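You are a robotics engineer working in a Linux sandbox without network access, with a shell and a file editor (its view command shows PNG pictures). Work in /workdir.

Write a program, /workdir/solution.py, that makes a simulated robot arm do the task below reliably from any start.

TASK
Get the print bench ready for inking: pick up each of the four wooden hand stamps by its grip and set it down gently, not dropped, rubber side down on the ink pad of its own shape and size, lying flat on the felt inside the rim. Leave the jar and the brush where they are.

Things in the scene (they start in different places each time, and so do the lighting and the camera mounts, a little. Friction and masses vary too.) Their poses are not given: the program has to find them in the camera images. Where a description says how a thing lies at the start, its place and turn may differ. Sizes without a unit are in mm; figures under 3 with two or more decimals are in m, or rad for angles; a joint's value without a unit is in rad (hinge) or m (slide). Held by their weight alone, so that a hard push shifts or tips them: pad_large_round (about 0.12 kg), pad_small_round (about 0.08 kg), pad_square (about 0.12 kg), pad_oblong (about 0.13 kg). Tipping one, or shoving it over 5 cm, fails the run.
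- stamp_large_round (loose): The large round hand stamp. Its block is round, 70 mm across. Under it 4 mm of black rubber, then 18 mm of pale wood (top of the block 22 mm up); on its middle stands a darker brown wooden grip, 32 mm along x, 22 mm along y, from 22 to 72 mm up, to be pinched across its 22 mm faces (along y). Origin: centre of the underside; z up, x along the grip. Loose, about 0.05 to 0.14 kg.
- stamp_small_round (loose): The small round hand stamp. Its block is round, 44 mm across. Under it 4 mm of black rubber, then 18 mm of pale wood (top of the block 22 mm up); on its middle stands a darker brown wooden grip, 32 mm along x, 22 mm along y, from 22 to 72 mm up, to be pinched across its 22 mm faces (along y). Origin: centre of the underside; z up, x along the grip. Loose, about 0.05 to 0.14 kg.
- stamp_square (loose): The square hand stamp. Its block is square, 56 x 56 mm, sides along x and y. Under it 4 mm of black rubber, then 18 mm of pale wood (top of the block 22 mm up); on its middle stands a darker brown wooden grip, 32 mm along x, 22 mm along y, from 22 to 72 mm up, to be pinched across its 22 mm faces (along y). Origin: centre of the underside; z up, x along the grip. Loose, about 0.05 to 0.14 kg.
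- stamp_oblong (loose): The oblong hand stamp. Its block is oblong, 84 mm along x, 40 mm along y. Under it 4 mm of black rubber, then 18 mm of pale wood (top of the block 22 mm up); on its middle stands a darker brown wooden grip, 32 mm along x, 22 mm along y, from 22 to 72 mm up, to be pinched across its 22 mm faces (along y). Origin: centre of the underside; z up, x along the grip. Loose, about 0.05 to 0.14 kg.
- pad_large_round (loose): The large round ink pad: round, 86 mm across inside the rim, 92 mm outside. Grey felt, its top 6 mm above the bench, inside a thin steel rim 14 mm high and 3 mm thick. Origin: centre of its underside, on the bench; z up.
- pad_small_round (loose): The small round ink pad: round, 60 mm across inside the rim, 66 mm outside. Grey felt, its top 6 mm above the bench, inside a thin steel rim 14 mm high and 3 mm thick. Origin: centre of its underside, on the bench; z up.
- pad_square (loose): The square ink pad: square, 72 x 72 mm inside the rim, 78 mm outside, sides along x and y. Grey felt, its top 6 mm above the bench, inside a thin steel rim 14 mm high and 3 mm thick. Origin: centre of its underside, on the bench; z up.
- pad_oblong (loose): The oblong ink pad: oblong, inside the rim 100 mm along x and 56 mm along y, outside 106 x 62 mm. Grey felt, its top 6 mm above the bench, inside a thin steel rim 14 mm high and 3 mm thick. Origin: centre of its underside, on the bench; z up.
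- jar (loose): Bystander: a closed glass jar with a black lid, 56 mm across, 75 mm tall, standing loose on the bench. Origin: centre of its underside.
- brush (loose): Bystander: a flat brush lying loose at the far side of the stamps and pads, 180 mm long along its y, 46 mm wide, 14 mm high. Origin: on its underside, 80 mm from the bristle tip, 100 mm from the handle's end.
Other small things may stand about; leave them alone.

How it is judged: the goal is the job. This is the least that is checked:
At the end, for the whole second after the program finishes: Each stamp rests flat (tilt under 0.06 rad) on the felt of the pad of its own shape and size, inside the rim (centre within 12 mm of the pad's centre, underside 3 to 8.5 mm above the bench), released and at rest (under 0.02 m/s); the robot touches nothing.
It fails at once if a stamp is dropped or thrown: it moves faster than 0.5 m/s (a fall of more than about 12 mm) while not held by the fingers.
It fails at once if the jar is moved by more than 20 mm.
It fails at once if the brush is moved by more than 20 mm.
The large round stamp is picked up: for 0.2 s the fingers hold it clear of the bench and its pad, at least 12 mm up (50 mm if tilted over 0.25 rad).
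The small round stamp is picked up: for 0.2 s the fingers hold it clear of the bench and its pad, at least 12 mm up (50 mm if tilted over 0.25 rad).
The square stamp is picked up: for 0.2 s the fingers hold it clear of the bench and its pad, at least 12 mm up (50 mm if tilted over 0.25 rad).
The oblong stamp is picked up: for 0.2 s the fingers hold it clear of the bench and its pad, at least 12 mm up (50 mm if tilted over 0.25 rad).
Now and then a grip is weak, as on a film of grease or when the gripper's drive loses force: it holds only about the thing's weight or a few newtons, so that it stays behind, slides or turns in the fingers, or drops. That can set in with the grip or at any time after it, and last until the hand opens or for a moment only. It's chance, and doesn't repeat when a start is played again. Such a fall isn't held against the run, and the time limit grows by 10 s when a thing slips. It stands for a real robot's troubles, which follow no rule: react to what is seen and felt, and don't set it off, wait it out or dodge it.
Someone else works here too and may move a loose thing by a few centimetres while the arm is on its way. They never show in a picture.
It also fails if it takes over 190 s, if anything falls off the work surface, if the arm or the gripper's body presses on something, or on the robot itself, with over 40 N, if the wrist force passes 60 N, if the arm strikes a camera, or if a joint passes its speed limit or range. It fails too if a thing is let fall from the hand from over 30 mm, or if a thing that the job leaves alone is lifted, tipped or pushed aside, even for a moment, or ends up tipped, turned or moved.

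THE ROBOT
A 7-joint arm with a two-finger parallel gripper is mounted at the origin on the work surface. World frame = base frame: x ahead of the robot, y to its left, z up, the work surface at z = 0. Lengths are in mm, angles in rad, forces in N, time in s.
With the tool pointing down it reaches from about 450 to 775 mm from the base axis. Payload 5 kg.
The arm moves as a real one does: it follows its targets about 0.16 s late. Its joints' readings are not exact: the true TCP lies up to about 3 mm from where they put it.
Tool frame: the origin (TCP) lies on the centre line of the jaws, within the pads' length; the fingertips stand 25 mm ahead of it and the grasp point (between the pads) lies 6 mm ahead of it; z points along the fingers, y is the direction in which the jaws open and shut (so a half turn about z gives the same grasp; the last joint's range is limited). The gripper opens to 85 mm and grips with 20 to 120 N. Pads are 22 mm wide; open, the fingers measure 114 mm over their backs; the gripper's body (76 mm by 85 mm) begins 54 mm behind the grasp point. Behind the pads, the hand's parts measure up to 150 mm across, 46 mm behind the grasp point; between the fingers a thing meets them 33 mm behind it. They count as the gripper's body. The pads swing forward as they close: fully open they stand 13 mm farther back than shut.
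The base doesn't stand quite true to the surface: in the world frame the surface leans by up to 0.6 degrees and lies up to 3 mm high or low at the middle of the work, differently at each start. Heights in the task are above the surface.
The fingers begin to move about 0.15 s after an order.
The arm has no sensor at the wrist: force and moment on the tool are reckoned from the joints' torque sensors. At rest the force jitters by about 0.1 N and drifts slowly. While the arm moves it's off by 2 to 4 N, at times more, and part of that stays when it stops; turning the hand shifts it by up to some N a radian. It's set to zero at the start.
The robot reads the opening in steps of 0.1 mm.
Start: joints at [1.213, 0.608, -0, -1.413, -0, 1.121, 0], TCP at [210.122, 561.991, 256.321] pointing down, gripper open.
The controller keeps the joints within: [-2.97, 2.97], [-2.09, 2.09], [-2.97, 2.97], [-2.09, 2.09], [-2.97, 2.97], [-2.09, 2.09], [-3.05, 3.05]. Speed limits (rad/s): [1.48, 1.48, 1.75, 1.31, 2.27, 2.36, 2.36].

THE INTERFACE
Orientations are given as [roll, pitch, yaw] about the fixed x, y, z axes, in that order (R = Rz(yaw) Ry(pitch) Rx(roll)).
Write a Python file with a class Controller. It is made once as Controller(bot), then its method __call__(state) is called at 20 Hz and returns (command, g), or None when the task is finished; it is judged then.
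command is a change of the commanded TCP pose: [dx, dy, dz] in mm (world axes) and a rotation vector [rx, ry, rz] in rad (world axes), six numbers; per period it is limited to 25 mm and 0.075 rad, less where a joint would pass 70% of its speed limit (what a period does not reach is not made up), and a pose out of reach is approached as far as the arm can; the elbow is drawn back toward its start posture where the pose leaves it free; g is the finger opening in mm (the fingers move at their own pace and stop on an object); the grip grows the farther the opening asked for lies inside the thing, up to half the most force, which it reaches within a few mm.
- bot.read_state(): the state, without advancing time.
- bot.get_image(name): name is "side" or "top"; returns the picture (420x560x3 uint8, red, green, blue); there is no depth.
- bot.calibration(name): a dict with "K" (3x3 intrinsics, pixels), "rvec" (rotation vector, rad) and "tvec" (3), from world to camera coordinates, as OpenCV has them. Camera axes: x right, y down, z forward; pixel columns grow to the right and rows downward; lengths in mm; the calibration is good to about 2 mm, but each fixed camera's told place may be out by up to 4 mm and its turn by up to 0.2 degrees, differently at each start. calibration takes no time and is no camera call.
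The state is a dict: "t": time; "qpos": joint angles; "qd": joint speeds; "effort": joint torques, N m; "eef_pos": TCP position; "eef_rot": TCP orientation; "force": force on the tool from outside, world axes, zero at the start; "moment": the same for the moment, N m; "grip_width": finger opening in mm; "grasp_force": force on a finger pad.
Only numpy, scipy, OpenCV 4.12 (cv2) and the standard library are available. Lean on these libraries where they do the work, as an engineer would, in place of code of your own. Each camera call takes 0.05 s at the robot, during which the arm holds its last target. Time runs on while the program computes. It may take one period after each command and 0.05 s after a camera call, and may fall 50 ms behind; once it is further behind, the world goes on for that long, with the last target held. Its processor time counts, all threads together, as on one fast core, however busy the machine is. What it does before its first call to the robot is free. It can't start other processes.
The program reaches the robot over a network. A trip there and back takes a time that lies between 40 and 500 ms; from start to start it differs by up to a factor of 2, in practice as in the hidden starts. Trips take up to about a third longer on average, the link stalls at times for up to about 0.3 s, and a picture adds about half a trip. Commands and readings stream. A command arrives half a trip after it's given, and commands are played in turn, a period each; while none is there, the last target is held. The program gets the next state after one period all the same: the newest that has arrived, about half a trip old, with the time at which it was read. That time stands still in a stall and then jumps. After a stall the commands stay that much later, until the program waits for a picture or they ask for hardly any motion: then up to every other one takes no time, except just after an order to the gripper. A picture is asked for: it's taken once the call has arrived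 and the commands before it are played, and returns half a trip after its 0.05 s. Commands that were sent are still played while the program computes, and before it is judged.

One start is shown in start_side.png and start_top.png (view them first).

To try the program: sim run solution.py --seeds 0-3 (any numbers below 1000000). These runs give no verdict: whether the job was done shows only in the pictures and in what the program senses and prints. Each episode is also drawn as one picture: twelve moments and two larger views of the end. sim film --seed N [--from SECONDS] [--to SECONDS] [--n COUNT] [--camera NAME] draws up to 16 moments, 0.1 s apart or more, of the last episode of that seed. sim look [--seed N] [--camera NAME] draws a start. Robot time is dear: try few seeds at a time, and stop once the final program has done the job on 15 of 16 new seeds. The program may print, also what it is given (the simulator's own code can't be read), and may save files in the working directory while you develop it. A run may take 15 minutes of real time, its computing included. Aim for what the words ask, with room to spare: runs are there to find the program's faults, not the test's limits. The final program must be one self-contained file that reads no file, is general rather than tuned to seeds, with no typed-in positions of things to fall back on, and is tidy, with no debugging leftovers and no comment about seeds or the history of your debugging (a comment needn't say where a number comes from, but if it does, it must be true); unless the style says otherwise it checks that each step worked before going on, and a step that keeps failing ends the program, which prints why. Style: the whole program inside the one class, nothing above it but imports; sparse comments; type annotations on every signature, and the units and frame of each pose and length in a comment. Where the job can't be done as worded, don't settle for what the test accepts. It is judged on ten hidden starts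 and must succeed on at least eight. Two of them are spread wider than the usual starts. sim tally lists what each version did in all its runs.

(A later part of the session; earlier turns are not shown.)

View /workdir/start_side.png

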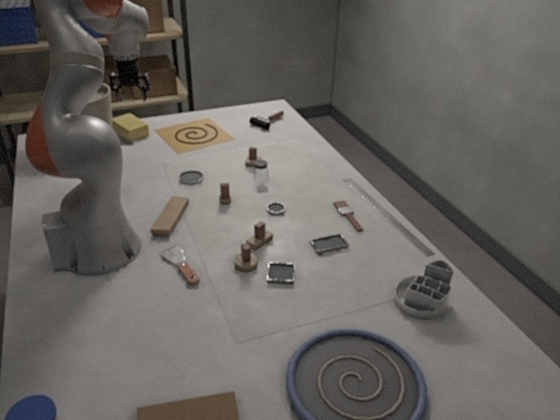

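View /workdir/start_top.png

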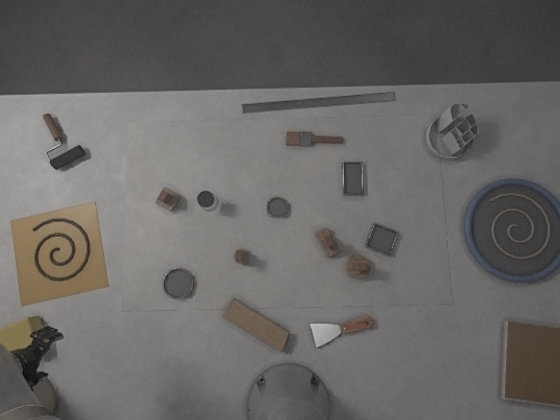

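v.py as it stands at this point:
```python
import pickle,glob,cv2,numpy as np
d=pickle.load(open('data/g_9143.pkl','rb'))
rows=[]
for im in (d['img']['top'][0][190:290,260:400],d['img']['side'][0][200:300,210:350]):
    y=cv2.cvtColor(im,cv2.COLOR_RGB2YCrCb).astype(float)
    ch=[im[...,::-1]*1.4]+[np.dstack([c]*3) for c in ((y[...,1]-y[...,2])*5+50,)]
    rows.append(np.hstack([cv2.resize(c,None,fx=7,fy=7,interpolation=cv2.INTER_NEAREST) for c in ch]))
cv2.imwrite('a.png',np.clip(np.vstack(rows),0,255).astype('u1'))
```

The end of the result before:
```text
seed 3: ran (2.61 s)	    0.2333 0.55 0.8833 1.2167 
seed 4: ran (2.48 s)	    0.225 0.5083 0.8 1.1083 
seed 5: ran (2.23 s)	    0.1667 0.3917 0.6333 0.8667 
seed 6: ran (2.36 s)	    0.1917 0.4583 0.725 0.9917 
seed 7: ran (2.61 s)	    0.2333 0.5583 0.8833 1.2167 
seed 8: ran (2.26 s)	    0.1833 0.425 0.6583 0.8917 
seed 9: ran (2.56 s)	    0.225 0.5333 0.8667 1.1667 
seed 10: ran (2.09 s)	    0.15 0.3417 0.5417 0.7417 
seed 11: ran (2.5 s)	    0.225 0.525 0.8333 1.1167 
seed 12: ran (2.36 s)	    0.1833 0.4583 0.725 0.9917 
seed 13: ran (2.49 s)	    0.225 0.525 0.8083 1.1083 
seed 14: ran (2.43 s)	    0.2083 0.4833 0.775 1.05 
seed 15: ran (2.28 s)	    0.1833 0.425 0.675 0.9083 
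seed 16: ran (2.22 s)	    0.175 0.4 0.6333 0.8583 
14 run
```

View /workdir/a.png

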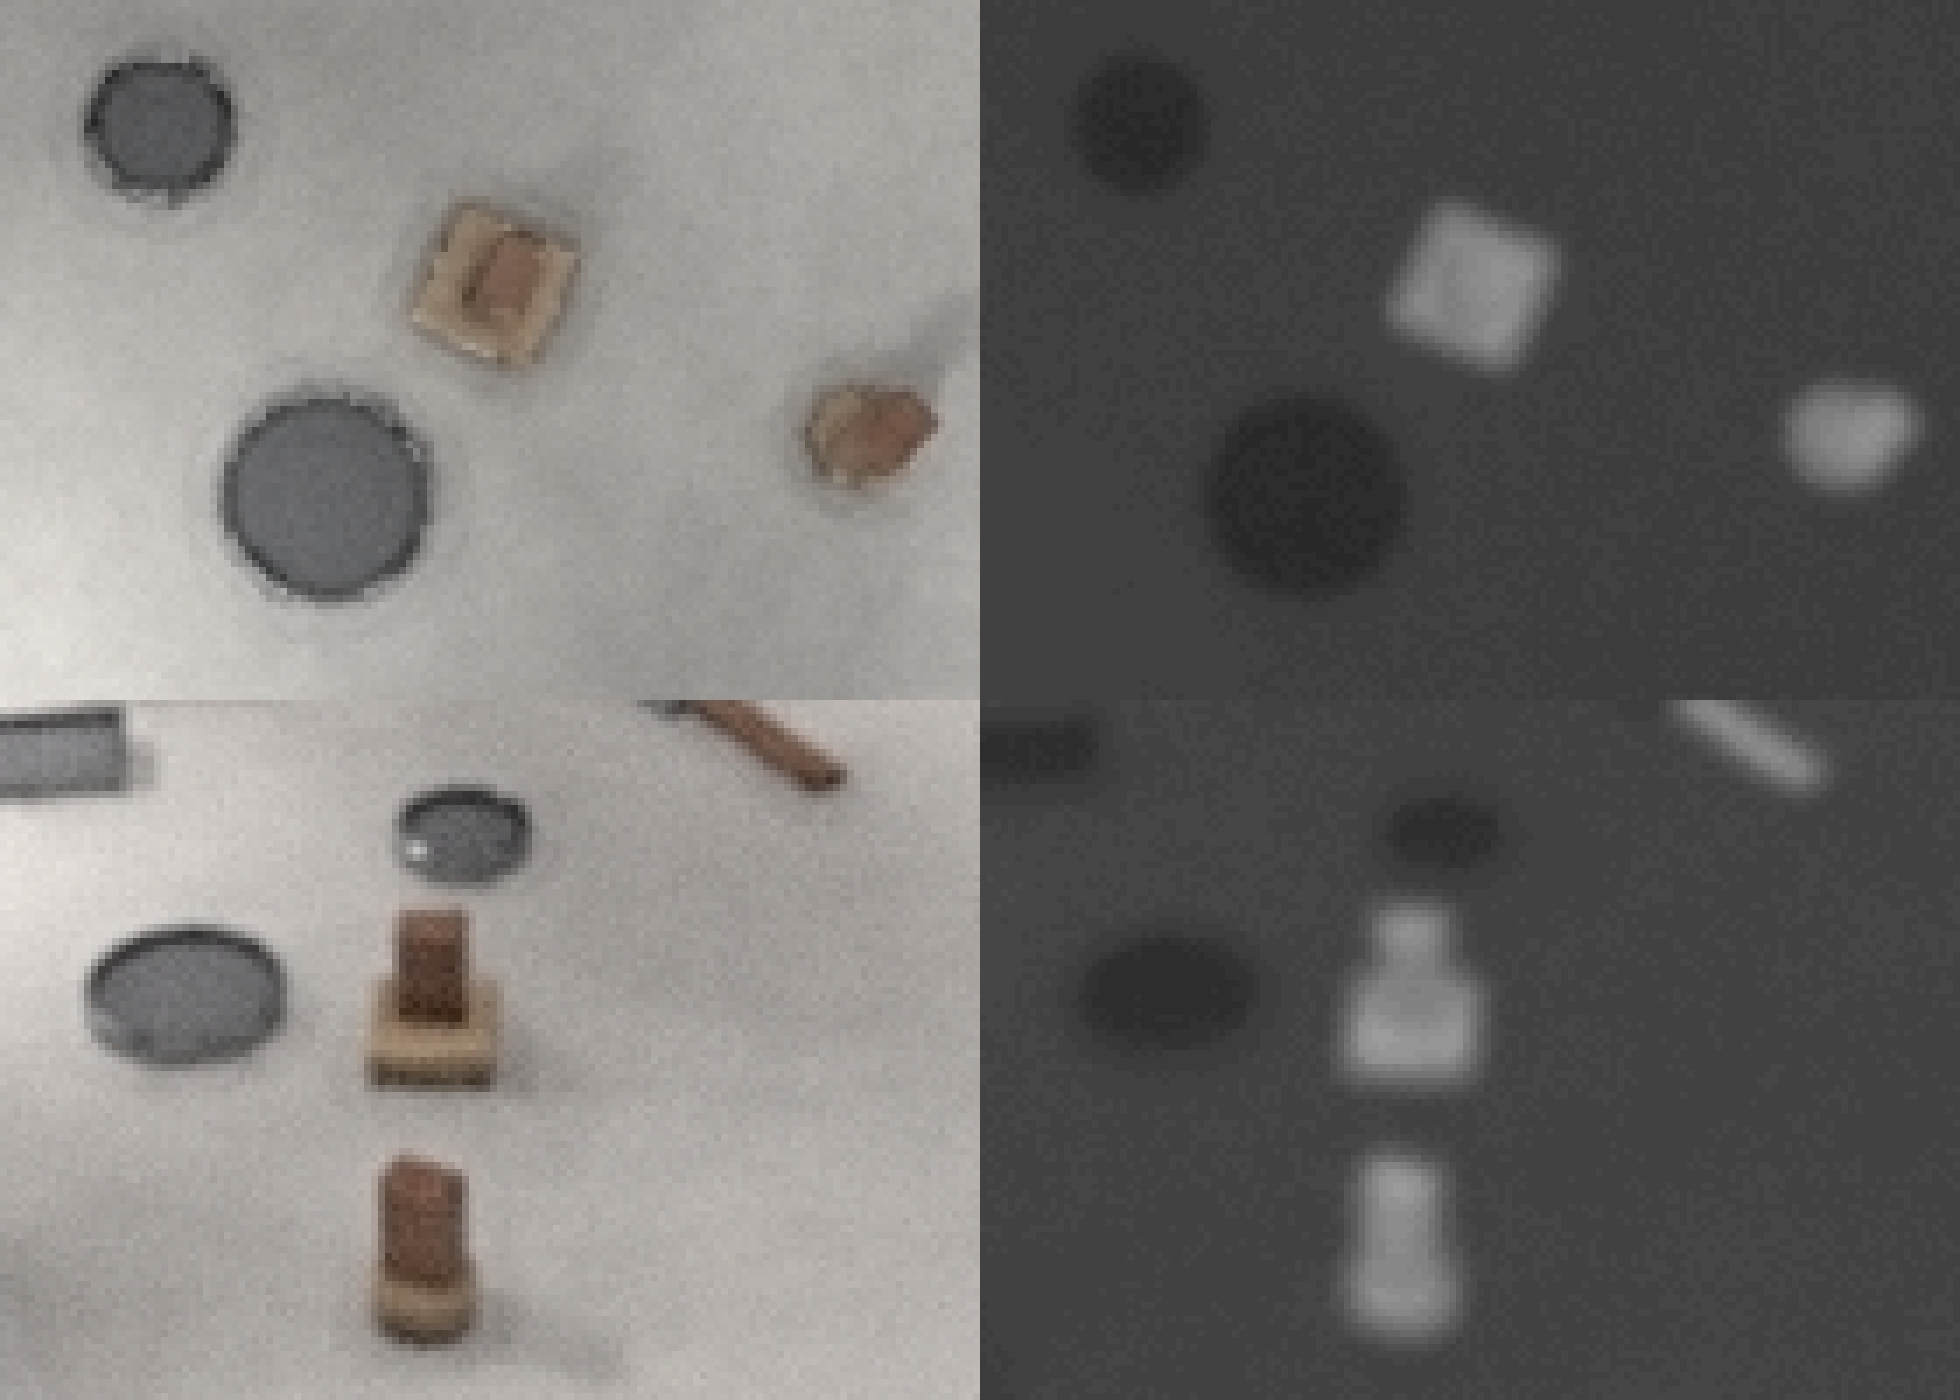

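```bash
cd /workdir; cat > v.py <<'E'
import pickle,glob,cv2,numpy as np
T=[]
for f in sorted(glob.glob('data/g_*.pkl')):
    d=pickle.load(open(f,'rb'))
    im=d['img']['top'][0][110:330,90:470].astype(float)
    m=np.median(im.reshape(-1,3),0); im=im/m*128
    w=im[...,0]-im[...,2]; print(f,m,np.percentile(w,[.3,99.7]).round(1), np.median(d['img']['side'][0][160:300,200:350].reshape(-1,3),0))
    T.append(np.clip(128+np.where(w<0,w*14,w*3),0,255))
T+= [T[0]*0]*(20-len(T))
cv2.imwrite('a.png',np.vstack([np.hstack(T[i:i+4]) for i in range(0,20,4)]).astype('u1'))
E
python3 v.py
```

View /workdir/a.png

```text
data/g_10927.pkl [135. 133. 127.] [-17.2  38.7] [165. 160. 152.]
data/g_11310.pkl [129. 127. 125.] [-20.6  32.6] [151. 147. 143.]
data/g_15270.pkl [124. 122. 119.] [-23.5  34.2] [146. 144. 138.]
data/g_16202.pkl [126. 123. 121.] [-7.8 46.3] [155. 150. 146.]
data/g_1873.pkl [125. 123. 122.] [-13.   44.3] [155. 153. 150.]
data/g_208.pkl [121. 120. 118.] [-5.3 55.1] [157. 155. 152.]
data/g_22133.pkl [115. 114. 113.] [-22.9  35.4] [159. 154. 148.]
data/g_22962.pkl [121. 119. 113.] [-26.3  29.3] [131. 125. 118.]
data/g_23743.pkl [115. 114. 114.] [-20.9  35. ] [156. 151. 147.]
data/g_2736.pkl [116. 113. 112.] [-20.8  34.7] [144. 138. 135.]
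data/g_3006.pkl [127. 125. 124.] [-17.1  53.7] [153. 149. 147.]
data/g_3052.pkl [120. 116. 115.] [-24.4  27.3] [151. 144. 141.]
data/g_32043.pkl [115. 111. 107.] [-29.1  30.6] [129. 124. 118.]
data/g_34015.pkl [118. 117. 114.] [-25.6  33.1] [159. 154. 149.]
data/g_6199.pkl [122. 120. 121.] [-4.9 50.8] [150. 148. 146.]
data/g_6788.pkl [129. 126. 124.] [-20.7  42.3] [165. 160. 157.]
data/g_9143.pkl [123. 122. 119.] [-23.6  42. ] [124. 121. 118.]
```

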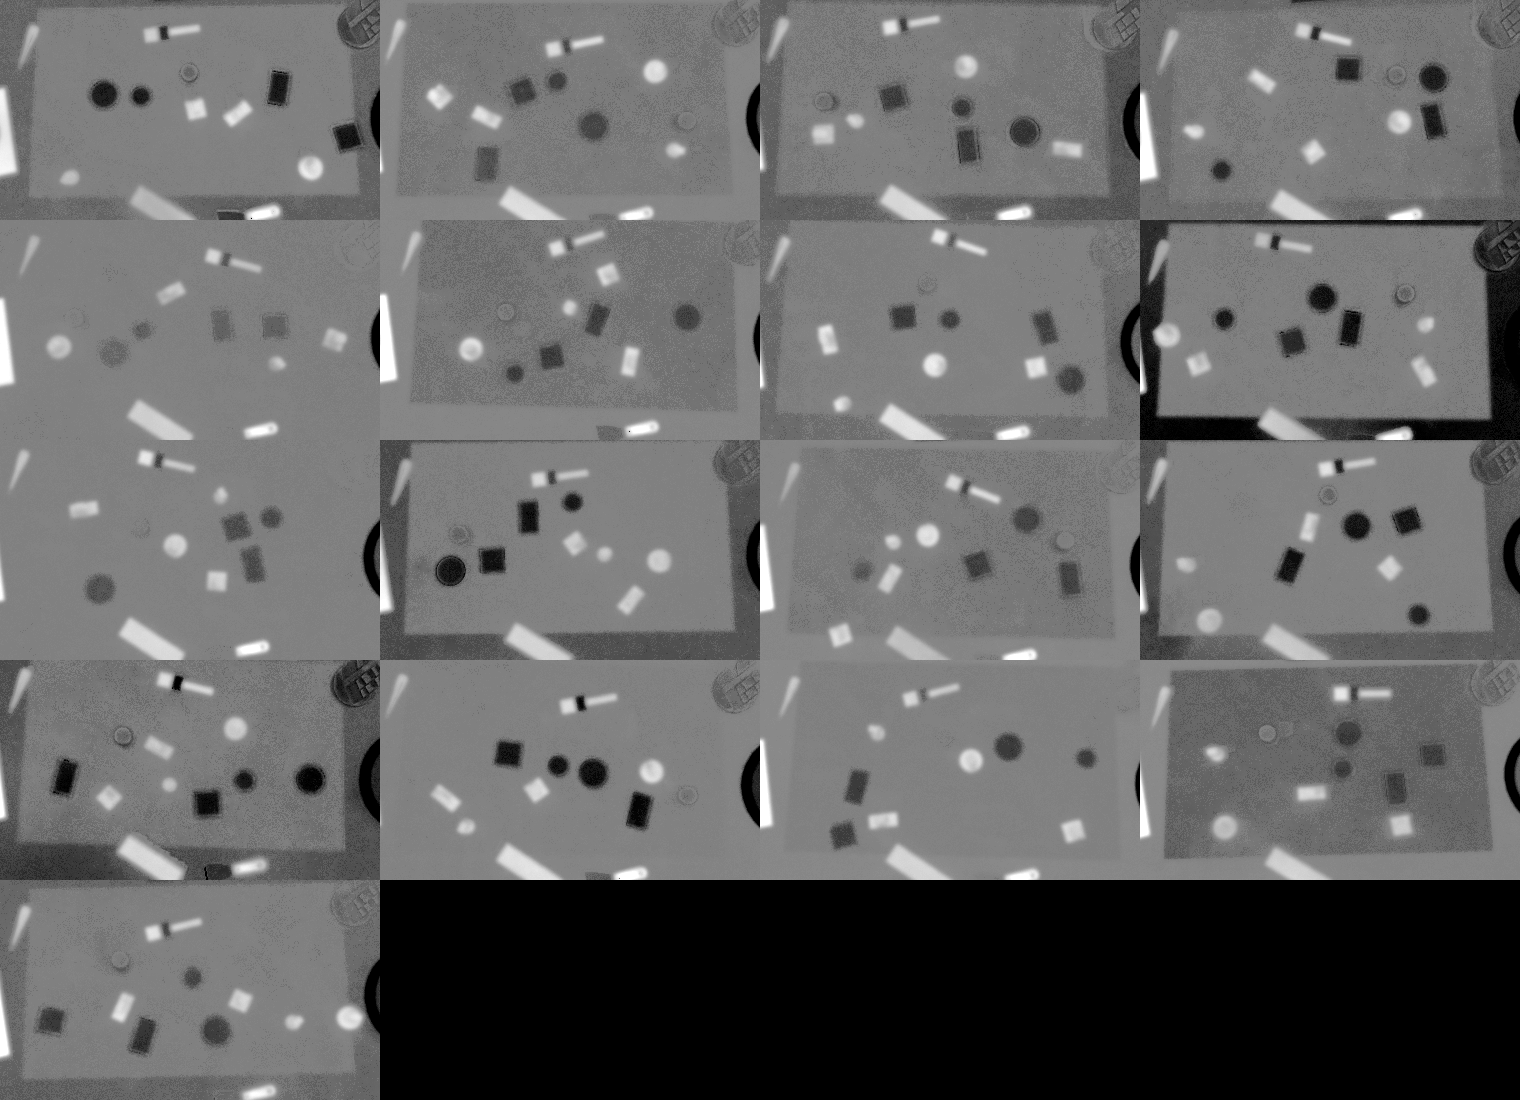

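```bash
cd /workdir; cat > head.txt <<'E'
from __future__ import annotations

from dataclasses import dataclass, field, replace
from typing import Any, Callable, Generator, Iterable

import cv2
import numpy as np
from scipy.ndimage import maximum_filter
from scipy.optimize import least_squares, linear_sum_assignment
from scipy.spatial.transform import Rotation


class Controller:
    """Sets four hand stamps on their ink pads.

    Lengths are in mm, angles in rad, forces in N and times in s. Poses are in the
    world frame unless a comment names another; a "height" is above the bench.
    """

    # Stamp blocks: size along the stamp's own x and y (mm), and the turn (rad)
    # after which the outline repeats, 0 for a round one.
    SHAPES = {
        "large round": (70, 70, 0.0),
        "small round": (44, 44, 0.0),
        "square": (56, 56, np.pi / 2),
        "oblong": (84, 40, np.pi),
    }
    CAMERAS = ("top", "side")
    UP = np.array([0.0, 0.0, 1.0])
    FELT = 6.0  # mm, height of a pad's felt
    REACH = (400.0, 800.0)  # mm from the base axis, where things are looked for
    # Expected size of the set-up's errors: each camera's place (mm) and turn (rad),
    # then the bench's level (mm) and its slopes along x and y.
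    ERROR_SCALE = np.array(([3.0] * 3 + [0.003] * 3) * 2 + [2.5, 0.006, 0.006])
#CONST

    @dataclass(eq=False)
    class Thing:
        kind: str
        shape: str
        prisms: list  # each (bottom corners, top corners), mm, own frame
        mark: float  # mm up its own z: the point that sightings refer to
        pos: np.ndarray | None = None  # mm, world: centre of the underside
        rot: Rotation = field(default_factory=Rotation.identity)  # own frame to world
        pixels: dict = field(default_factory=dict)  # px, the mark in each camera
        match: dict = field(default_factory=dict)  # correlation in each camera

    class Failure(Exception):
        """A step that did not work."""

E
cat > vis.txt <<'E'
    # ---- Models ----

    @staticmethod
    def outline(length: float, width: float, cornered: bool) -> np.ndarray:
        """Corners (mm, own frame) of a centred rectangle or circle of this size (mm)."""
        if cornered:
            return np.array([[1, 1], [-1, 1], [-1, -1], [1, -1]]) * [length / 2, width / 2]
        angles = np.linspace(0, 2 * np.pi, 20, endpoint=False)
        return np.c_[np.cos(angles), np.sin(angles)] * length / 2

    def model(self, kind: str, shape: str = "") -> Thing:
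        length, width, repeat = self.SHAPES.get(shape, (56, 56, 0.0))
        # Each part: outline, lower z and upper z, in mm in the thing's own frame.
        body = self.outline(length, width, repeat > 0)
        if kind == "stamp":
            parts = [(body, 0, 4), (body, 4, 22), (self.outline(32, 22, True), 22, 72)]
        elif kind == "pad":
            parts = [(self.outline(length + 22, width + 22, repeat > 0), 0, 14),
                     (self.outline(length + 16, width + 16, repeat > 0), self.FELT, 14)]
        else:
            parts = [(body, 60, 75)]
        prisms = [np.array([np.insert(o, 2, z, axis=1) for z in span]) for o, *span in parts]
        return self.Thing(kind, shape, prisms, {"stamp": 25.0, "pad": 9.0, "jar": 75.0}[kind])

    @staticmethod
    def turn(yaw: float) -> Rotation:
        return Rotation.from_euler("z", yaw)

    @staticmethod
    def yaw(rot: Rotation) -> float:
        x_axis = rot.as_matrix()[:, 0]
        return float(np.arctan2(x_axis[1], x_axis[0]))

    @staticmethod
    def tilt(rot: Rotation) -> float:
        return float(np.arccos(np.clip(rot.as_matrix()[2, 2], -1, 1)))

    @staticmethod
    def wrap(angle: float, period: float = 2 * np.pi) -> float:
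        return (angle + period / 2) % period - period / 2

    def mark(self, thing: Thing) -> np.ndarray:
        """The thing's sighted point (mm, world)."""
        return thing.pos + thing.rot.apply(self.UP * thing.mark)

    def others(self, thing: Thing) -> list[Thing]:
        things = [*self.pads.values(), *self.stamps.values(), self.jar]
        return [t for t in things
                if t.pos is not None and (t.kind, t.shape) != (thing.kind, thing.shape)]

    # ---- Cameras and bench, refined against each other and against the arm ----

    def set_errors(self, errors: np.ndarray) -> None:
        """Adopts an estimate of the set-up's errors, in units of ERROR_SCALE."""
        self.errors = errors
        parts = (errors * self.ERROR_SCALE).reshape(5, 3)
        self.plane = parts[4]
        for name, shift, twist in zip(self.CAMERAS, parts[0:4:2], parts[1:4:2]):
            told = self.told[name]
            rot = cv2.Rodrigues(np.asarray(told["rvec"], float))[0]
            self.eye[name] = shift - rot.T @ np.ravel(told["tvec"])
            self.lens[name] = told["K"] @ rot @ cv2.Rodrigues(twist)[0]

    def bench(self, point: np.ndarray) -> float:
        """World z (mm) of the bench under a point (mm, world)."""
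        return self.plane @ [1.0, point[0] - sum(self.REACH) / 2, point[1]]

    def above(self, point: np.ndarray, height: float) -> np.ndarray:
        """The point (mm, world) brought to a height (mm)."""
        return np.array([point[0], point[1], self.bench(point) + height])

    def project(self, camera: str, points: np.ndarray) -> np.ndarray:
        """Pixels of points (mm, world)."""
        rays = (points - self.eye[camera]) @ self.lens[camera].T
        return rays[..., :2] / rays[..., 2:]

    def ray(self, camera: str, pixel: np.ndarray) -> np.ndarray:
        ray = np.linalg.solve(self.lens[camera], [pixel[0], pixel[1], 1.0])
        return ray / np.linalg.norm(ray)

    def unproject(self, camera: str, pixel: np.ndarray, height: float) -> np.ndarray:
        """The point (mm, world) seen in a pixel, given its height (mm)."""
        eye, ray = self.eye[camera], self.ray(camera, pixel)
        return eye + ray * (self.bench(eye) + height - eye[2]) / (ray[2] - self.plane[1:] @ ray[:2])

    def refine(self) -> None:
        """Finds the set-up's errors that best explain all evidence so far."""
        def misfit(errors: np.ndarray) -> np.ndarray:
            self.set_errors(errors)
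            return np.concatenate([errors, *(clue() for clue in self.evidence)])

        self.set_errors(least_squares(misfit, self.errors, loss="soft_l1", f_scale=2, max_nfev=6).x)

    def note_standing(self, thing: Thing) -> None:
        """Evidence: both cameras saw the same thing standing on the bench."""
        top, side = thing.pixels["top"], thing.pixels["side"]
        self.evidence.append(
            lambda: (self.project("side", self.unproject("top", top, thing.mark)) - side) / 0.3)

    # ---- Vision ----

    def look(self, cameras: Iterable[str]) -> None:
        """Takes pictures and keeps them as brightness, red-blue and red-green planes."""
        mix = np.float32([[0.3, 0.59, 0.11], [1, 0, -1], [1, -1, 0]])
        self.views = {name: cv2.transform(self.bot.get_image(name).astype(np.float32), mix)
                      for name in cameras}
        self.cues = {}

    def cue(self, camera: str, kind: str) -> np.ndarray:
        """A picture in which this kind of thing is near 1 and the bench near 0."""
        if (camera, kind) not in self.cues:
            view = self.views[camera]
            coarse = np.clip(view[::4, ::4] * [1, 4, 4] + [0, 128, 128], 0, 255).astype(np.uint8)
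            ground = cv2.resize(cv2.medianBlur(coarse, 17).astype(np.float32), view.shape[1::-1])
            dark = 1 - view[..., 0] / (ground[..., 0] + 1)
            warm = (view[..., 1] - (ground[..., 1] - 128) / 4) / (ground[..., 0] + 1)
            if kind == "stamp":
                cue = warm / 0.2
            elif kind == "pad":
                cue = np.minimum(dark / 0.25, 1) * np.clip(0.3 - warm / 0.03, 0, 1)
                cue *= np.clip((0.7 - cv2.blur(dark, (5, 5))) / 0.15, 0, 1)
            else:
                cue = (dark - 0.3) / 0.3
            self.cues[camera, kind] = np.clip(cue, 0, 1)
        return self.cues[camera, kind]

    @staticmethod
    def cover(corners: np.ndarray, grid: np.ndarray) -> np.ndarray:
        """Share of each grid pixel inside the convex hull of the corners (px)."""
        hull = cv2.convexHull(corners.reshape(-1, 2).astype(np.float32))[:, 0]
        edges = np.concatenate([hull[1:], hull[:1]]) - hull
        normals = edges[:, ::-1] * np.float32([1, -1]) / (np.hypot(*edges.T)[:, None] + 1e-6)
        outside = normals @ grid + (0.5 - (normals * hull).sum(1))[:, None]
        outside = np.maximum(outside, 0).sum(0) if len(hull) <= 4 else outside.max(0)
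        return 1 - outside.clip(0, 1)

    def corners(self, thing: Thing, camera: str) -> list[np.ndarray]:
        matrix = thing.rot.as_matrix()
        return [self.project(camera, prism @ matrix.T + thing.pos) for prism in thing.prisms]

    def silhouette(self, thing: Thing, camera: str, grid: np.ndarray) -> np.ndarray:
        return np.max([self.cover(c, grid) for c in self.corners(thing, camera)], axis=0)

    def draw(self, thing: Thing, camera: str, grid: np.ndarray, layers: np.ndarray) -> np.ndarray:
        """Paints the thing over the layers, adding one layer for each evenly coloured face."""
        prisms = self.corners(thing, camera)
        if thing.kind == "pad":
            outer, inner = prisms
            hull, rim, mouth, felt = (self.cover(c, grid) for c in (outer, outer[1], *inner[::-1]))
            felt = np.minimum(felt, mouth)
            return np.vstack([layers * (1 - hull), hull, hull - rim, rim - mouth, mouth - felt])
        eye = thing.rot.inv().apply(self.eye[camera] - thing.pos)  # mm, thing's frame
        upper = int(eye[2] > 0)
        for own, seen in list(zip(thing.prisms, prisms))[::1 if upper else -1]:
            faces = [self.cover(seen, grid), self.cover(seen[upper], grid)]
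            if own.shape[1] == 4:
                side = int(np.argmax([eye[1], -eye[0], -eye[1], eye[0]]))
                faces.append(self.cover(seen[:, [side, (side + 1) % 4]], grid))
            else:
                faces.append((faces[0] - faces[1]) * (grid[0] - float(seen[..., 0].mean())) / 10)
            layers = np.vstack([layers * (1 - faces[0]), *faces])
        return layers

    def window(self, thing: Thing, camera: str) -> tuple[np.ndarray, tuple, tuple]:
        """Pixel grid, size and centre of a patch around the thing (all px)."""
        corners = np.vstack([c.reshape(-1, 2) for c in self.corners(thing, camera)])
        low, high = np.floor(corners.min(0)) - 5, np.ceil(corners.max(0)) + 5
        cols, rows = np.meshgrid(*(np.arange(a, b + 1) for a, b in zip(low, high)))
        return np.float32([cols.ravel(), rows.ravel()]), cols.shape[::-1], tuple((low + high) / 2)

    def surroundings(self, thing: Thing, camera: str, grid: np.ndarray,
                     size: tuple) -> tuple[np.ndarray, np.ndarray]:
        """Layers for what lies behind the thing, and a mask of the pixels nothing hides."""
        middle = grid.mean(1)
        layers = np.vstack([np.ones_like(grid[:1]), (grid - middle[:, None]) / 20])
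        hidden = np.zeros_like(grid[0])
        eye = self.eye[camera]
        for other in self.others(thing) + self.fingers():
            if np.abs(self.project(camera, self.mark(other)) - middle).max() > max(size) / 2 + 22:
                continue
            nearer = np.linalg.norm(other.pos - eye) < np.linalg.norm(thing.pos - eye)
            if other.kind == "finger" or other.kind != "pad" and (nearer or thing.kind == "pad"):
                hidden += self.silhouette(other, camera, grid)
            else:
                layers = self.draw(other, camera, grid, layers)
        visible = cv2.dilate(hidden.reshape(size[::-1]), np.ones((3, 3))).ravel() < 0.2
        return layers[np.abs(layers).sum(1) > 0.5], visible

    def fingers(self) -> list[Thing]:
        """Boxes around the two fingers, to leave out of the pictures."""
        pos, rot = self.tool()
        box = self.outline(26, 18, True)  # mm, tool frame
        prisms = [np.array([np.insert(box, 2, z, axis=1) for z in (-45, 26)])]
        offset = rot.apply([0, self.state["grip_width"] / 2 + 8, 0])  # mm, world
        return [self.Thing("finger", "", prisms, 0.0, pos + side * offset, rot) for side in (-1, 1)]

    def comparison(self, thing: Thing, camera: str) -> Callable:
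        """A function giving picture minus drawing for a turn and a shift (px) of the thing."""
        grid, size, centre = self.window(thing, camera)
        patch = cv2.getRectSubPix(self.views[camera], size, centre).reshape(-1, 3)
        patch = patch / np.float32([8.0, 1.5, 1.5] if thing.kind == "stamp" else [8.0, 0.8, 1.0])
        behind, visible = self.surroundings(thing, camera, grid, size)
        weights = np.float32([visible, visible])

        def difference(rot: Rotation, shift: np.ndarray, reweigh: bool = False) -> np.ndarray:
            layers = self.draw(replace(thing, rot=rot), camera,
                               grid - np.float32(shift)[:, None], behind)
            stack = np.ascontiguousarray(layers.T).reshape(*size[::-1], -1)
            result = []
            # The cameras blur colour more than brightness.
            for weight, blur, seen in zip(weights, (0.5, 1.4), (patch[:, :1], patch[:, 1:])):
                basis = cv2.GaussianBlur(stack, (7, 7), blur).reshape(len(patch), -1)
                weighted = basis.T * weight ** 2
                colours = np.linalg.solve(weighted @ basis + 0.02 * np.eye(len(layers)),
                                          weighted @ seen)
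                error = seen - basis @ np.float32(colours)
                if reweigh:
                    weight[:] = visible / np.sqrt(1 + (error ** 2).mean(1) / 2)
                result.append((error * weight[:, None]).ravel())
            return np.concatenate(result).astype(float)

        return difference

    def correlate(self, thing: Thing, camera: str, span: int) -> tuple[float, np.ndarray]:
        """Best correlation of the thing's silhouette within a span (px), and its shift (px)."""
        grid, size, centre = self.window(thing, camera)
        template = cv2.GaussianBlur(self.silhouette(thing, camera, grid).reshape(size[::-1]),
                                    (0, 0), 1.0)
        wide = (size[0] + 2 * span, size[1] + 2 * span)
        patch = cv2.getRectSubPix(self.cue(camera, thing.kind), wide, centre)
        mask = cv2.dilate(template, np.ones((9, 9))) > 0.5
        if span == 0:
            mask &= self.surroundings(thing, camera, grid, size)[1].reshape(mask.shape)
        scores = cv2.matchTemplate(patch, template, cv2.TM_CCOEFF_NORMED, mask=np.uint8(mask))
        _, best, _, where = cv2.minMaxLoc(np.where(np.abs(scores) <= 1, scores, 0))
        return best, np.array(where, float) - span

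    def fit(self, thing: Thing, cameras: Iterable[str], height: float, axes: str = "z",
            spin: bool = False, span: int = 0) -> Thing:
        """A copy of the thing, at this height (mm), fitted to the pictures.

        It may turn about the given world axes; with spin, every yaw is tried first,
        and with a span (px), every shift.
        """
        cameras = list(cameras)
        shifts = np.array([self.correlate(thing, c, span)[1] for c in cameras])
        views = [self.comparison(thing, c) for c in cameras]
        rot = thing.rot

        def turned(x: np.ndarray) -> Rotation:
            vector = np.zeros(3)
            vector[["xyz".index(a) for a in axes]] = x[shifts.size:] / 10
            return Rotation.from_rotvec(vector) * rot

        def misfit(x: np.ndarray, reweigh: bool = False) -> np.ndarray:
            return np.concatenate([view(turned(x), x[2 * i:2 * i + 2], reweigh)
                                   for i, view in enumerate(views)])

        def slopes(x: np.ndarray) -> np.ndarray:
            return approx_fprime(x, misfit, 0.05)

        x = np.r_[shifts.ravel(), np.zeros(len(axes))]
        x = least_squares(misfit, x, slopes, method="lm", x_scale=1.0, ftol=0.01, max_nfev=6).x
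        if spin:
            trials = [self.turn(a) * turned(x) for a in np.arange(12) * np.pi / 12]
            costs = [sum(np.log1p(view(trial, x[2 * i:2 * i + 2]) ** 2 / 4).sum()
                         for i, view in enumerate(views)) for trial in trials]
            rot, x[shifts.size:] = trials[np.argmin(costs)], 0
        for _ in range(2):
            misfit(x, reweigh=True)
            x = least_squares(misfit, x, slopes, method="lm", x_scale=1.0, ftol=0.01, max_nfev=3).x

        found = replace(thing, rot=turned(x), pixels={}, match={})
        for i, camera in reversed(list(enumerate(cameras))):
            found.pixels[camera] = self.project(camera, self.mark(replace(thing, rot=found.rot))) + x[2 * i:2 * i + 2]
            found.pos = self.position(found, camera, height)
            found.match[camera] = self.correlate(found, camera, 0)[0]
        return found

    def position(self, thing: Thing, camera: str, height: float) -> np.ndarray:
        """Origin (mm, world) of a sighted thing whose origin is at this height (mm)."""
        arm = thing.rot.apply(self.UP * thing.mark)  # mm, world
        return self.unproject(camera, thing.pixels[camera], height + arm[2]) - arm

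    def candidates(self, thing: Thing) -> list[np.ndarray]:
        """Places (mm, world) in reach where the top camera shows a blob of this kind."""
        cue = self.cue("top", thing.kind)
        blobs = cv2.GaussianBlur(cue, (0, 0), 6) - cv2.GaussianBlur(cue, (0, 0), 12)
        peaks = np.argwhere((blobs == maximum_filter(blobs, 13)) & (blobs > 0.1))
        places = [self.above(self.unproject("top", p[::-1], thing.mark), 0) for p in peaks]
        return [p for p in places if self.REACH[0] < np.hypot(*p[:2]) < self.REACH[1]
                and abs(np.arctan2(p[1], p[0])) < 1.15]

    def guess(self, thing: Thing, place: np.ndarray) -> tuple[float, Thing]:
        """How well the thing, standing near a place (mm, world), explains the pictures."""
        repeat = self.SHAPES[thing.shape][2] if thing.shape else 0.0
        trials = [replace(thing, pos=place, rot=self.turn(yaw))
                  for yaw in np.arange(0, repeat or 0.1, np.pi / 12)]
        results = [self.correlate(trial, "top", 5) for trial in trials]
        index = int(np.argmax([score for score, _ in results]))
        best, (score, shift) = trials[index], results[index]
        best.pixels = {"top": self.project("top", self.mark(best)) + shift}
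        best.pos = self.position(best, "top", 0)
        # Flat wooden things have no grip, and shadows are not as dark as felt or a lid.
        camera, height = ("side", 62) if thing.kind == "stamp" else ("top", thing.mark)
        pixel = self.project(camera, self.above(best.pos, height))
        core = cv2.getRectSubPix(self.cue(camera, thing.kind), (7, 5), tuple(pixel))
        return score * min(1.0, 0.4 + np.percentile(core, 75)), best

    def search(self, things: list[Thing]) -> list[Thing]:
        """Rough poses of things of one kind, wherever they stand."""
        shapes = [t.shape for t in things]
        known = [t.pos for t in self.others(things[0])
                 if t.kind == things[0].kind and t.shape not in shapes]
        places = [p for p in self.candidates(things[0])
                  if all(np.linalg.norm((p - k)[:2]) > 25 for k in known)]
        if len(places) < len(things):
            raise self.Failure(f"a {things[0].kind} is nowhere to be seen")
        guesses = [[self.guess(thing, place) for place in places] for thing in things]
        scores = np.array([[score for score, _ in row] for row in guesses])
        self.dbg = scores  #DBG
        return [guesses[i][j][1] for i, j in zip(*linear_sum_assignment(np.log(1.01 - scores)))]

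    def survey(self) -> None:
        """Finds everything, and matches the two cameras to each other."""
        self.look(self.CAMERAS)
        self.jar, = self.search([self.jar])
        for group in (self.stamps, self.pads):
            group.update({t.shape: t for t in self.search(list(group.values()))})
            if getattr(self, "verbose", 0): print(self.dbg.round(2))  #DBG
        self.evidence = []
        for stamp in self.stamps.values():
            shift = self.correlate(stamp, "side", 6)[1]
            stamp.pixels["side"] = self.project("side", self.mark(stamp)) + shift
            self.note_standing(stamp)
        self.recalibrate()
        self.evidence = []
        for group in (self.stamps, self.pads):
            for shape, thing in group.items():
                group[shape] = self.fit(thing, self.CAMERAS, 0, spin=thing.kind == "stamp")
                self.note_standing(group[shape])
        self.recalibrate()

    def recalibrate(self) -> None:
        self.refine()
        for thing in [self.jar, *self.others(self.jar)]:
            thing.pos = self.position(thing, "top", 0)

E
sed -i 's/import least_squares/import approx_fprime, least_squares/' head.txt
cat > off.py <<'E'
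import os; os.environ['OPENBLAS_NUM_THREADS']='1'
import pickle,glob,cv2,numpy as np,time,sys
cv2.setNumThreads(1)
open('vmod.py','w').write(open('head.txt').read()+open('vis.txt').read())
from vmod import *
np.set_printoptions(suppress=True,linewidth=170,precision=2)
class Bot:
    def __init__(s,d,i): s.d=d;s.i=i
    def get_image(s,n): return s.d['img'][n][s.i]
def mk(d,i=0):
    c=Controller();c.bot=Bot(d,i);c.told=d['cal'];c.eye={};c.lens={};c.set_errors(np.zeros(15));c.fingers=lambda:[]
    c.stamps={s:c.model('stamp',s) for s in c.SHAPES};c.pads={s:c.model('pad',s) for s in c.SHAPES};c.jar=c.model('jar');return c
def tile(c,t,cam,img,Z=3):
    p=c.project(cam,c.mark(t));sh=t.pixels.get(cam,p)-p;o=np.round(p)-20
    im=cv2.resize(cv2.getRectSubPix(img,(41,41),tuple(o+20)),None,fx=Z,fy=Z,interpolation=cv2.INTER_CUBIC);im=cv2.convertScaleAbs(im[...,::-1],alpha=1.4)
    for pr in c.corners(t,cam)[-2 if t.kind=='stamp' else -1:]:
        for q in ((pr[1]+sh-o+.5)*Z-.5): cv2.circle(im,tuple(int(round(v)) for v in q),1,(0,255,0),-1)
    return im
if __name__=='__main__':
  rows=[];R=[];Y=[]
  for f in sorted(glob.glob('data/g_*.pkl')):
    d=pickle.load(open(f,'rb'));c=mk(d);c.verbose=len(sys.argv)>1;t=time.time();c.survey();t=time.time()-t
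    T=[*c.stamps.values(),*c.pads.values()];r=np.array([e()*.3 for e in c.evidence]);R.append(r)
    y=[np.degrees(c.wrap(c.yaw(c.fit(x,['top'],0).rot)-c.yaw(c.fit(x,['side'],0).rot))) for x in T];Y.append(y)
    print(f,'%.1fs'%t,'res',np.abs(r).max(0),'match',np.array([x.match['top'] for x in T]),np.array([x.match['side'] for x in T]),'r',np.array(sorted(np.hypot(*x.pos[:2]) for x in T))[[0,-1]].round(), abs(c.errors).max().round(1))
    rows.append(np.hstack([tile(c,x,cam,d['img'][cam][0]) for cam in c.CAMERAS for x in T]+[tile(c,c.jar,'top',d['img']['top'][0])]))
  print(np.mean(R,0).T,'\n',np.std(R,0).T,'\nyaw',np.std(Y,0),np.abs(Y).max(0))
  cv2.imwrite('a.png',np.vstack(rows))
E
python3 off.py
```

View /workdir/a.png

```text
data/g_10927.pkl 1.2s res [0.78 0.61] match [0.93 0.97 0.98 0.98 0.92 0.92 0.91 0.89] [0.85 0.87 0.93 0.83 0.9  0.86 0.98 0.99] r [497. 664.] 1.2
data/g_11310.pkl 1.1s res [0.46 0.33] match [0.98 0.97 0.94 0.98 0.94 0.93 0.93 0.92] [0.92 0.93 0.92 0.71 0.97 0.92 0.89 0.91] r [444. 709.] 0.9
data/g_15270.pkl 1.1s res [0.49 0.28] match [0.94 0.94 0.96 0.93 0.92 0.91 0.9  0.84] [0.93 0.91 0.93 0.91 0.98 0.97 0.98 0.97] r [432. 674.] 1.4
data/g_16202.pkl 1.1s res [1.14 0.66] match [0.96 0.96 0.97 0.96 0.93 0.93 0.91 0.92] [0.94 0.51 0.93 0.95 0.98 0.98 0.98 0.98] r [426. 716.] 0.8
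data/g_1873.pkl 1.0s res [0.51 0.28] match [0.96 0.86 0.91 0.95 0.97 0.96 0.93 0.96] [0.7  0.91 0.89 0.91 0.99 0.98 0.97 0.97] r [495. 661.] 1.1
data/g_208.pkl 1.1s res [0.36 0.6 ] match [0.96 0.95 0.96 0.99 0.96 0.97 0.96 0.93] [0.91 0.94 0.92 0.85 0.85 0.98 0.97 0.95] r [421. 701.] 1.0
data/g_22133.pkl 1.0s res [0.53 0.68] match [0.98 0.92 0.98 0.95 0.94 0.96 0.93 0.93] [0.93 0.93 0.89 0.89 0.63 0.86 0.96 0.89] r [432. 636.] 1.1
data/g_22962.pkl 1.0s res [0.64 0.22] match [0.94 0.95 0.92 0.95 0.95 0.94 0.88 0.91] [0.4  0.93 0.8  0.84 0.91 0.97 0.96 0.92] r [515. 705.] 0.9
data/g_23743.pkl 1.0s res [0.87 0.43] match [0.97 0.91 0.98 0.94 0.97 0.97 0.96 0.97] [0.9  0.82 0.9  0.89 0.97 0.97 0.92 0.94] r [436. 706.] 0.9
data/g_2736.pkl 1.1s res [0.24 0.26] match [0.98 0.97 0.98 0.98 0.83 0.9  0.91 0.93] [0.91 0.56 0.91 0.89 0.92 0.94 0.9  0.97] r [420. 680.] 0.9
data/g_3006.pkl 1.1s res [0.61 0.46] match [0.99 0.97 0.97 0.98 0.96 0.96 0.94 0.96] [0.93 0.95 0.9  0.96 0.98 0.53 0.99 0.98] r [430. 684.] 0.5
data/g_3052.pkl 1.1s res [0.53 0.73] match [0.98 0.9  0.97 0.94 0.92 0.94 0.89 0.89] [0.89 0.23 0.86 0.88 0.95 0.93 0.92 0.97] r [431. 669.] 1.1
data/g_32043.pkl 1.0s res [0.39 0.46] match [0.98 0.97 0.95 0.98 0.92 0.93 0.95 0.94] [0.88 0.91 0.9  0.93 0.97 0.98 0.97 0.93] r [422. 668.] 1.5
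data/g_34015.pkl 1.2s res [0.52 0.29] match [0.97 0.96 0.99 0.97 0.91 0.91 0.9  0.89] [0.93 0.95 0.92 0.91 0.92 0.87 0.98 0.98] r [455. 606.] 0.7
data/g_6199.pkl 1.1s res [0.43 0.26] match [0.98 0.93 0.98 0.97 0.97 0.97 0.9  0.96] [0.9  0.93 0.89 0.91 0.98 0.97 0.9  0.98] r [426. 705.] 1.7
data/g_6788.pkl 1.1s res [0.48 0.59] match [0.97 0.94 0.99 0.98 0.94 0.95 0.96 0.93] [0.91 0.94 0.9  0.88 0.96 0.97 0.96 0.96] r [426. 688.] 1.1
data/g_9143.pkl 1.0s res [0.66 0.21] match [0.98 0.97 0.99 0.98 0.96 0.94 0.95 0.92] [0.91 0.91 0.93 0.93 0.98 0.94 0.96 0.97] r [422. 660.] 0.7
[[ 0.08  0.16 -0.01 -0.11 -0.05 -0.   -0.02  0.04]
 [-0.15  0.06 -0.22 -0.07  0.03  0.05  0.11  0.16]] 
 [[0.24 0.33 0.32 0.29 0.26 0.24 0.26 0.41]
 [0.19 0.25 0.21 0.23 0.11 0.19 0.19 0.18]] 
yaw [ 9.44 10.82  3.45  1.69  3.    4.52  0.78  0.81] [32.   25.39  8.92  3.17  4.81  8.53  1.62  1.73]
```

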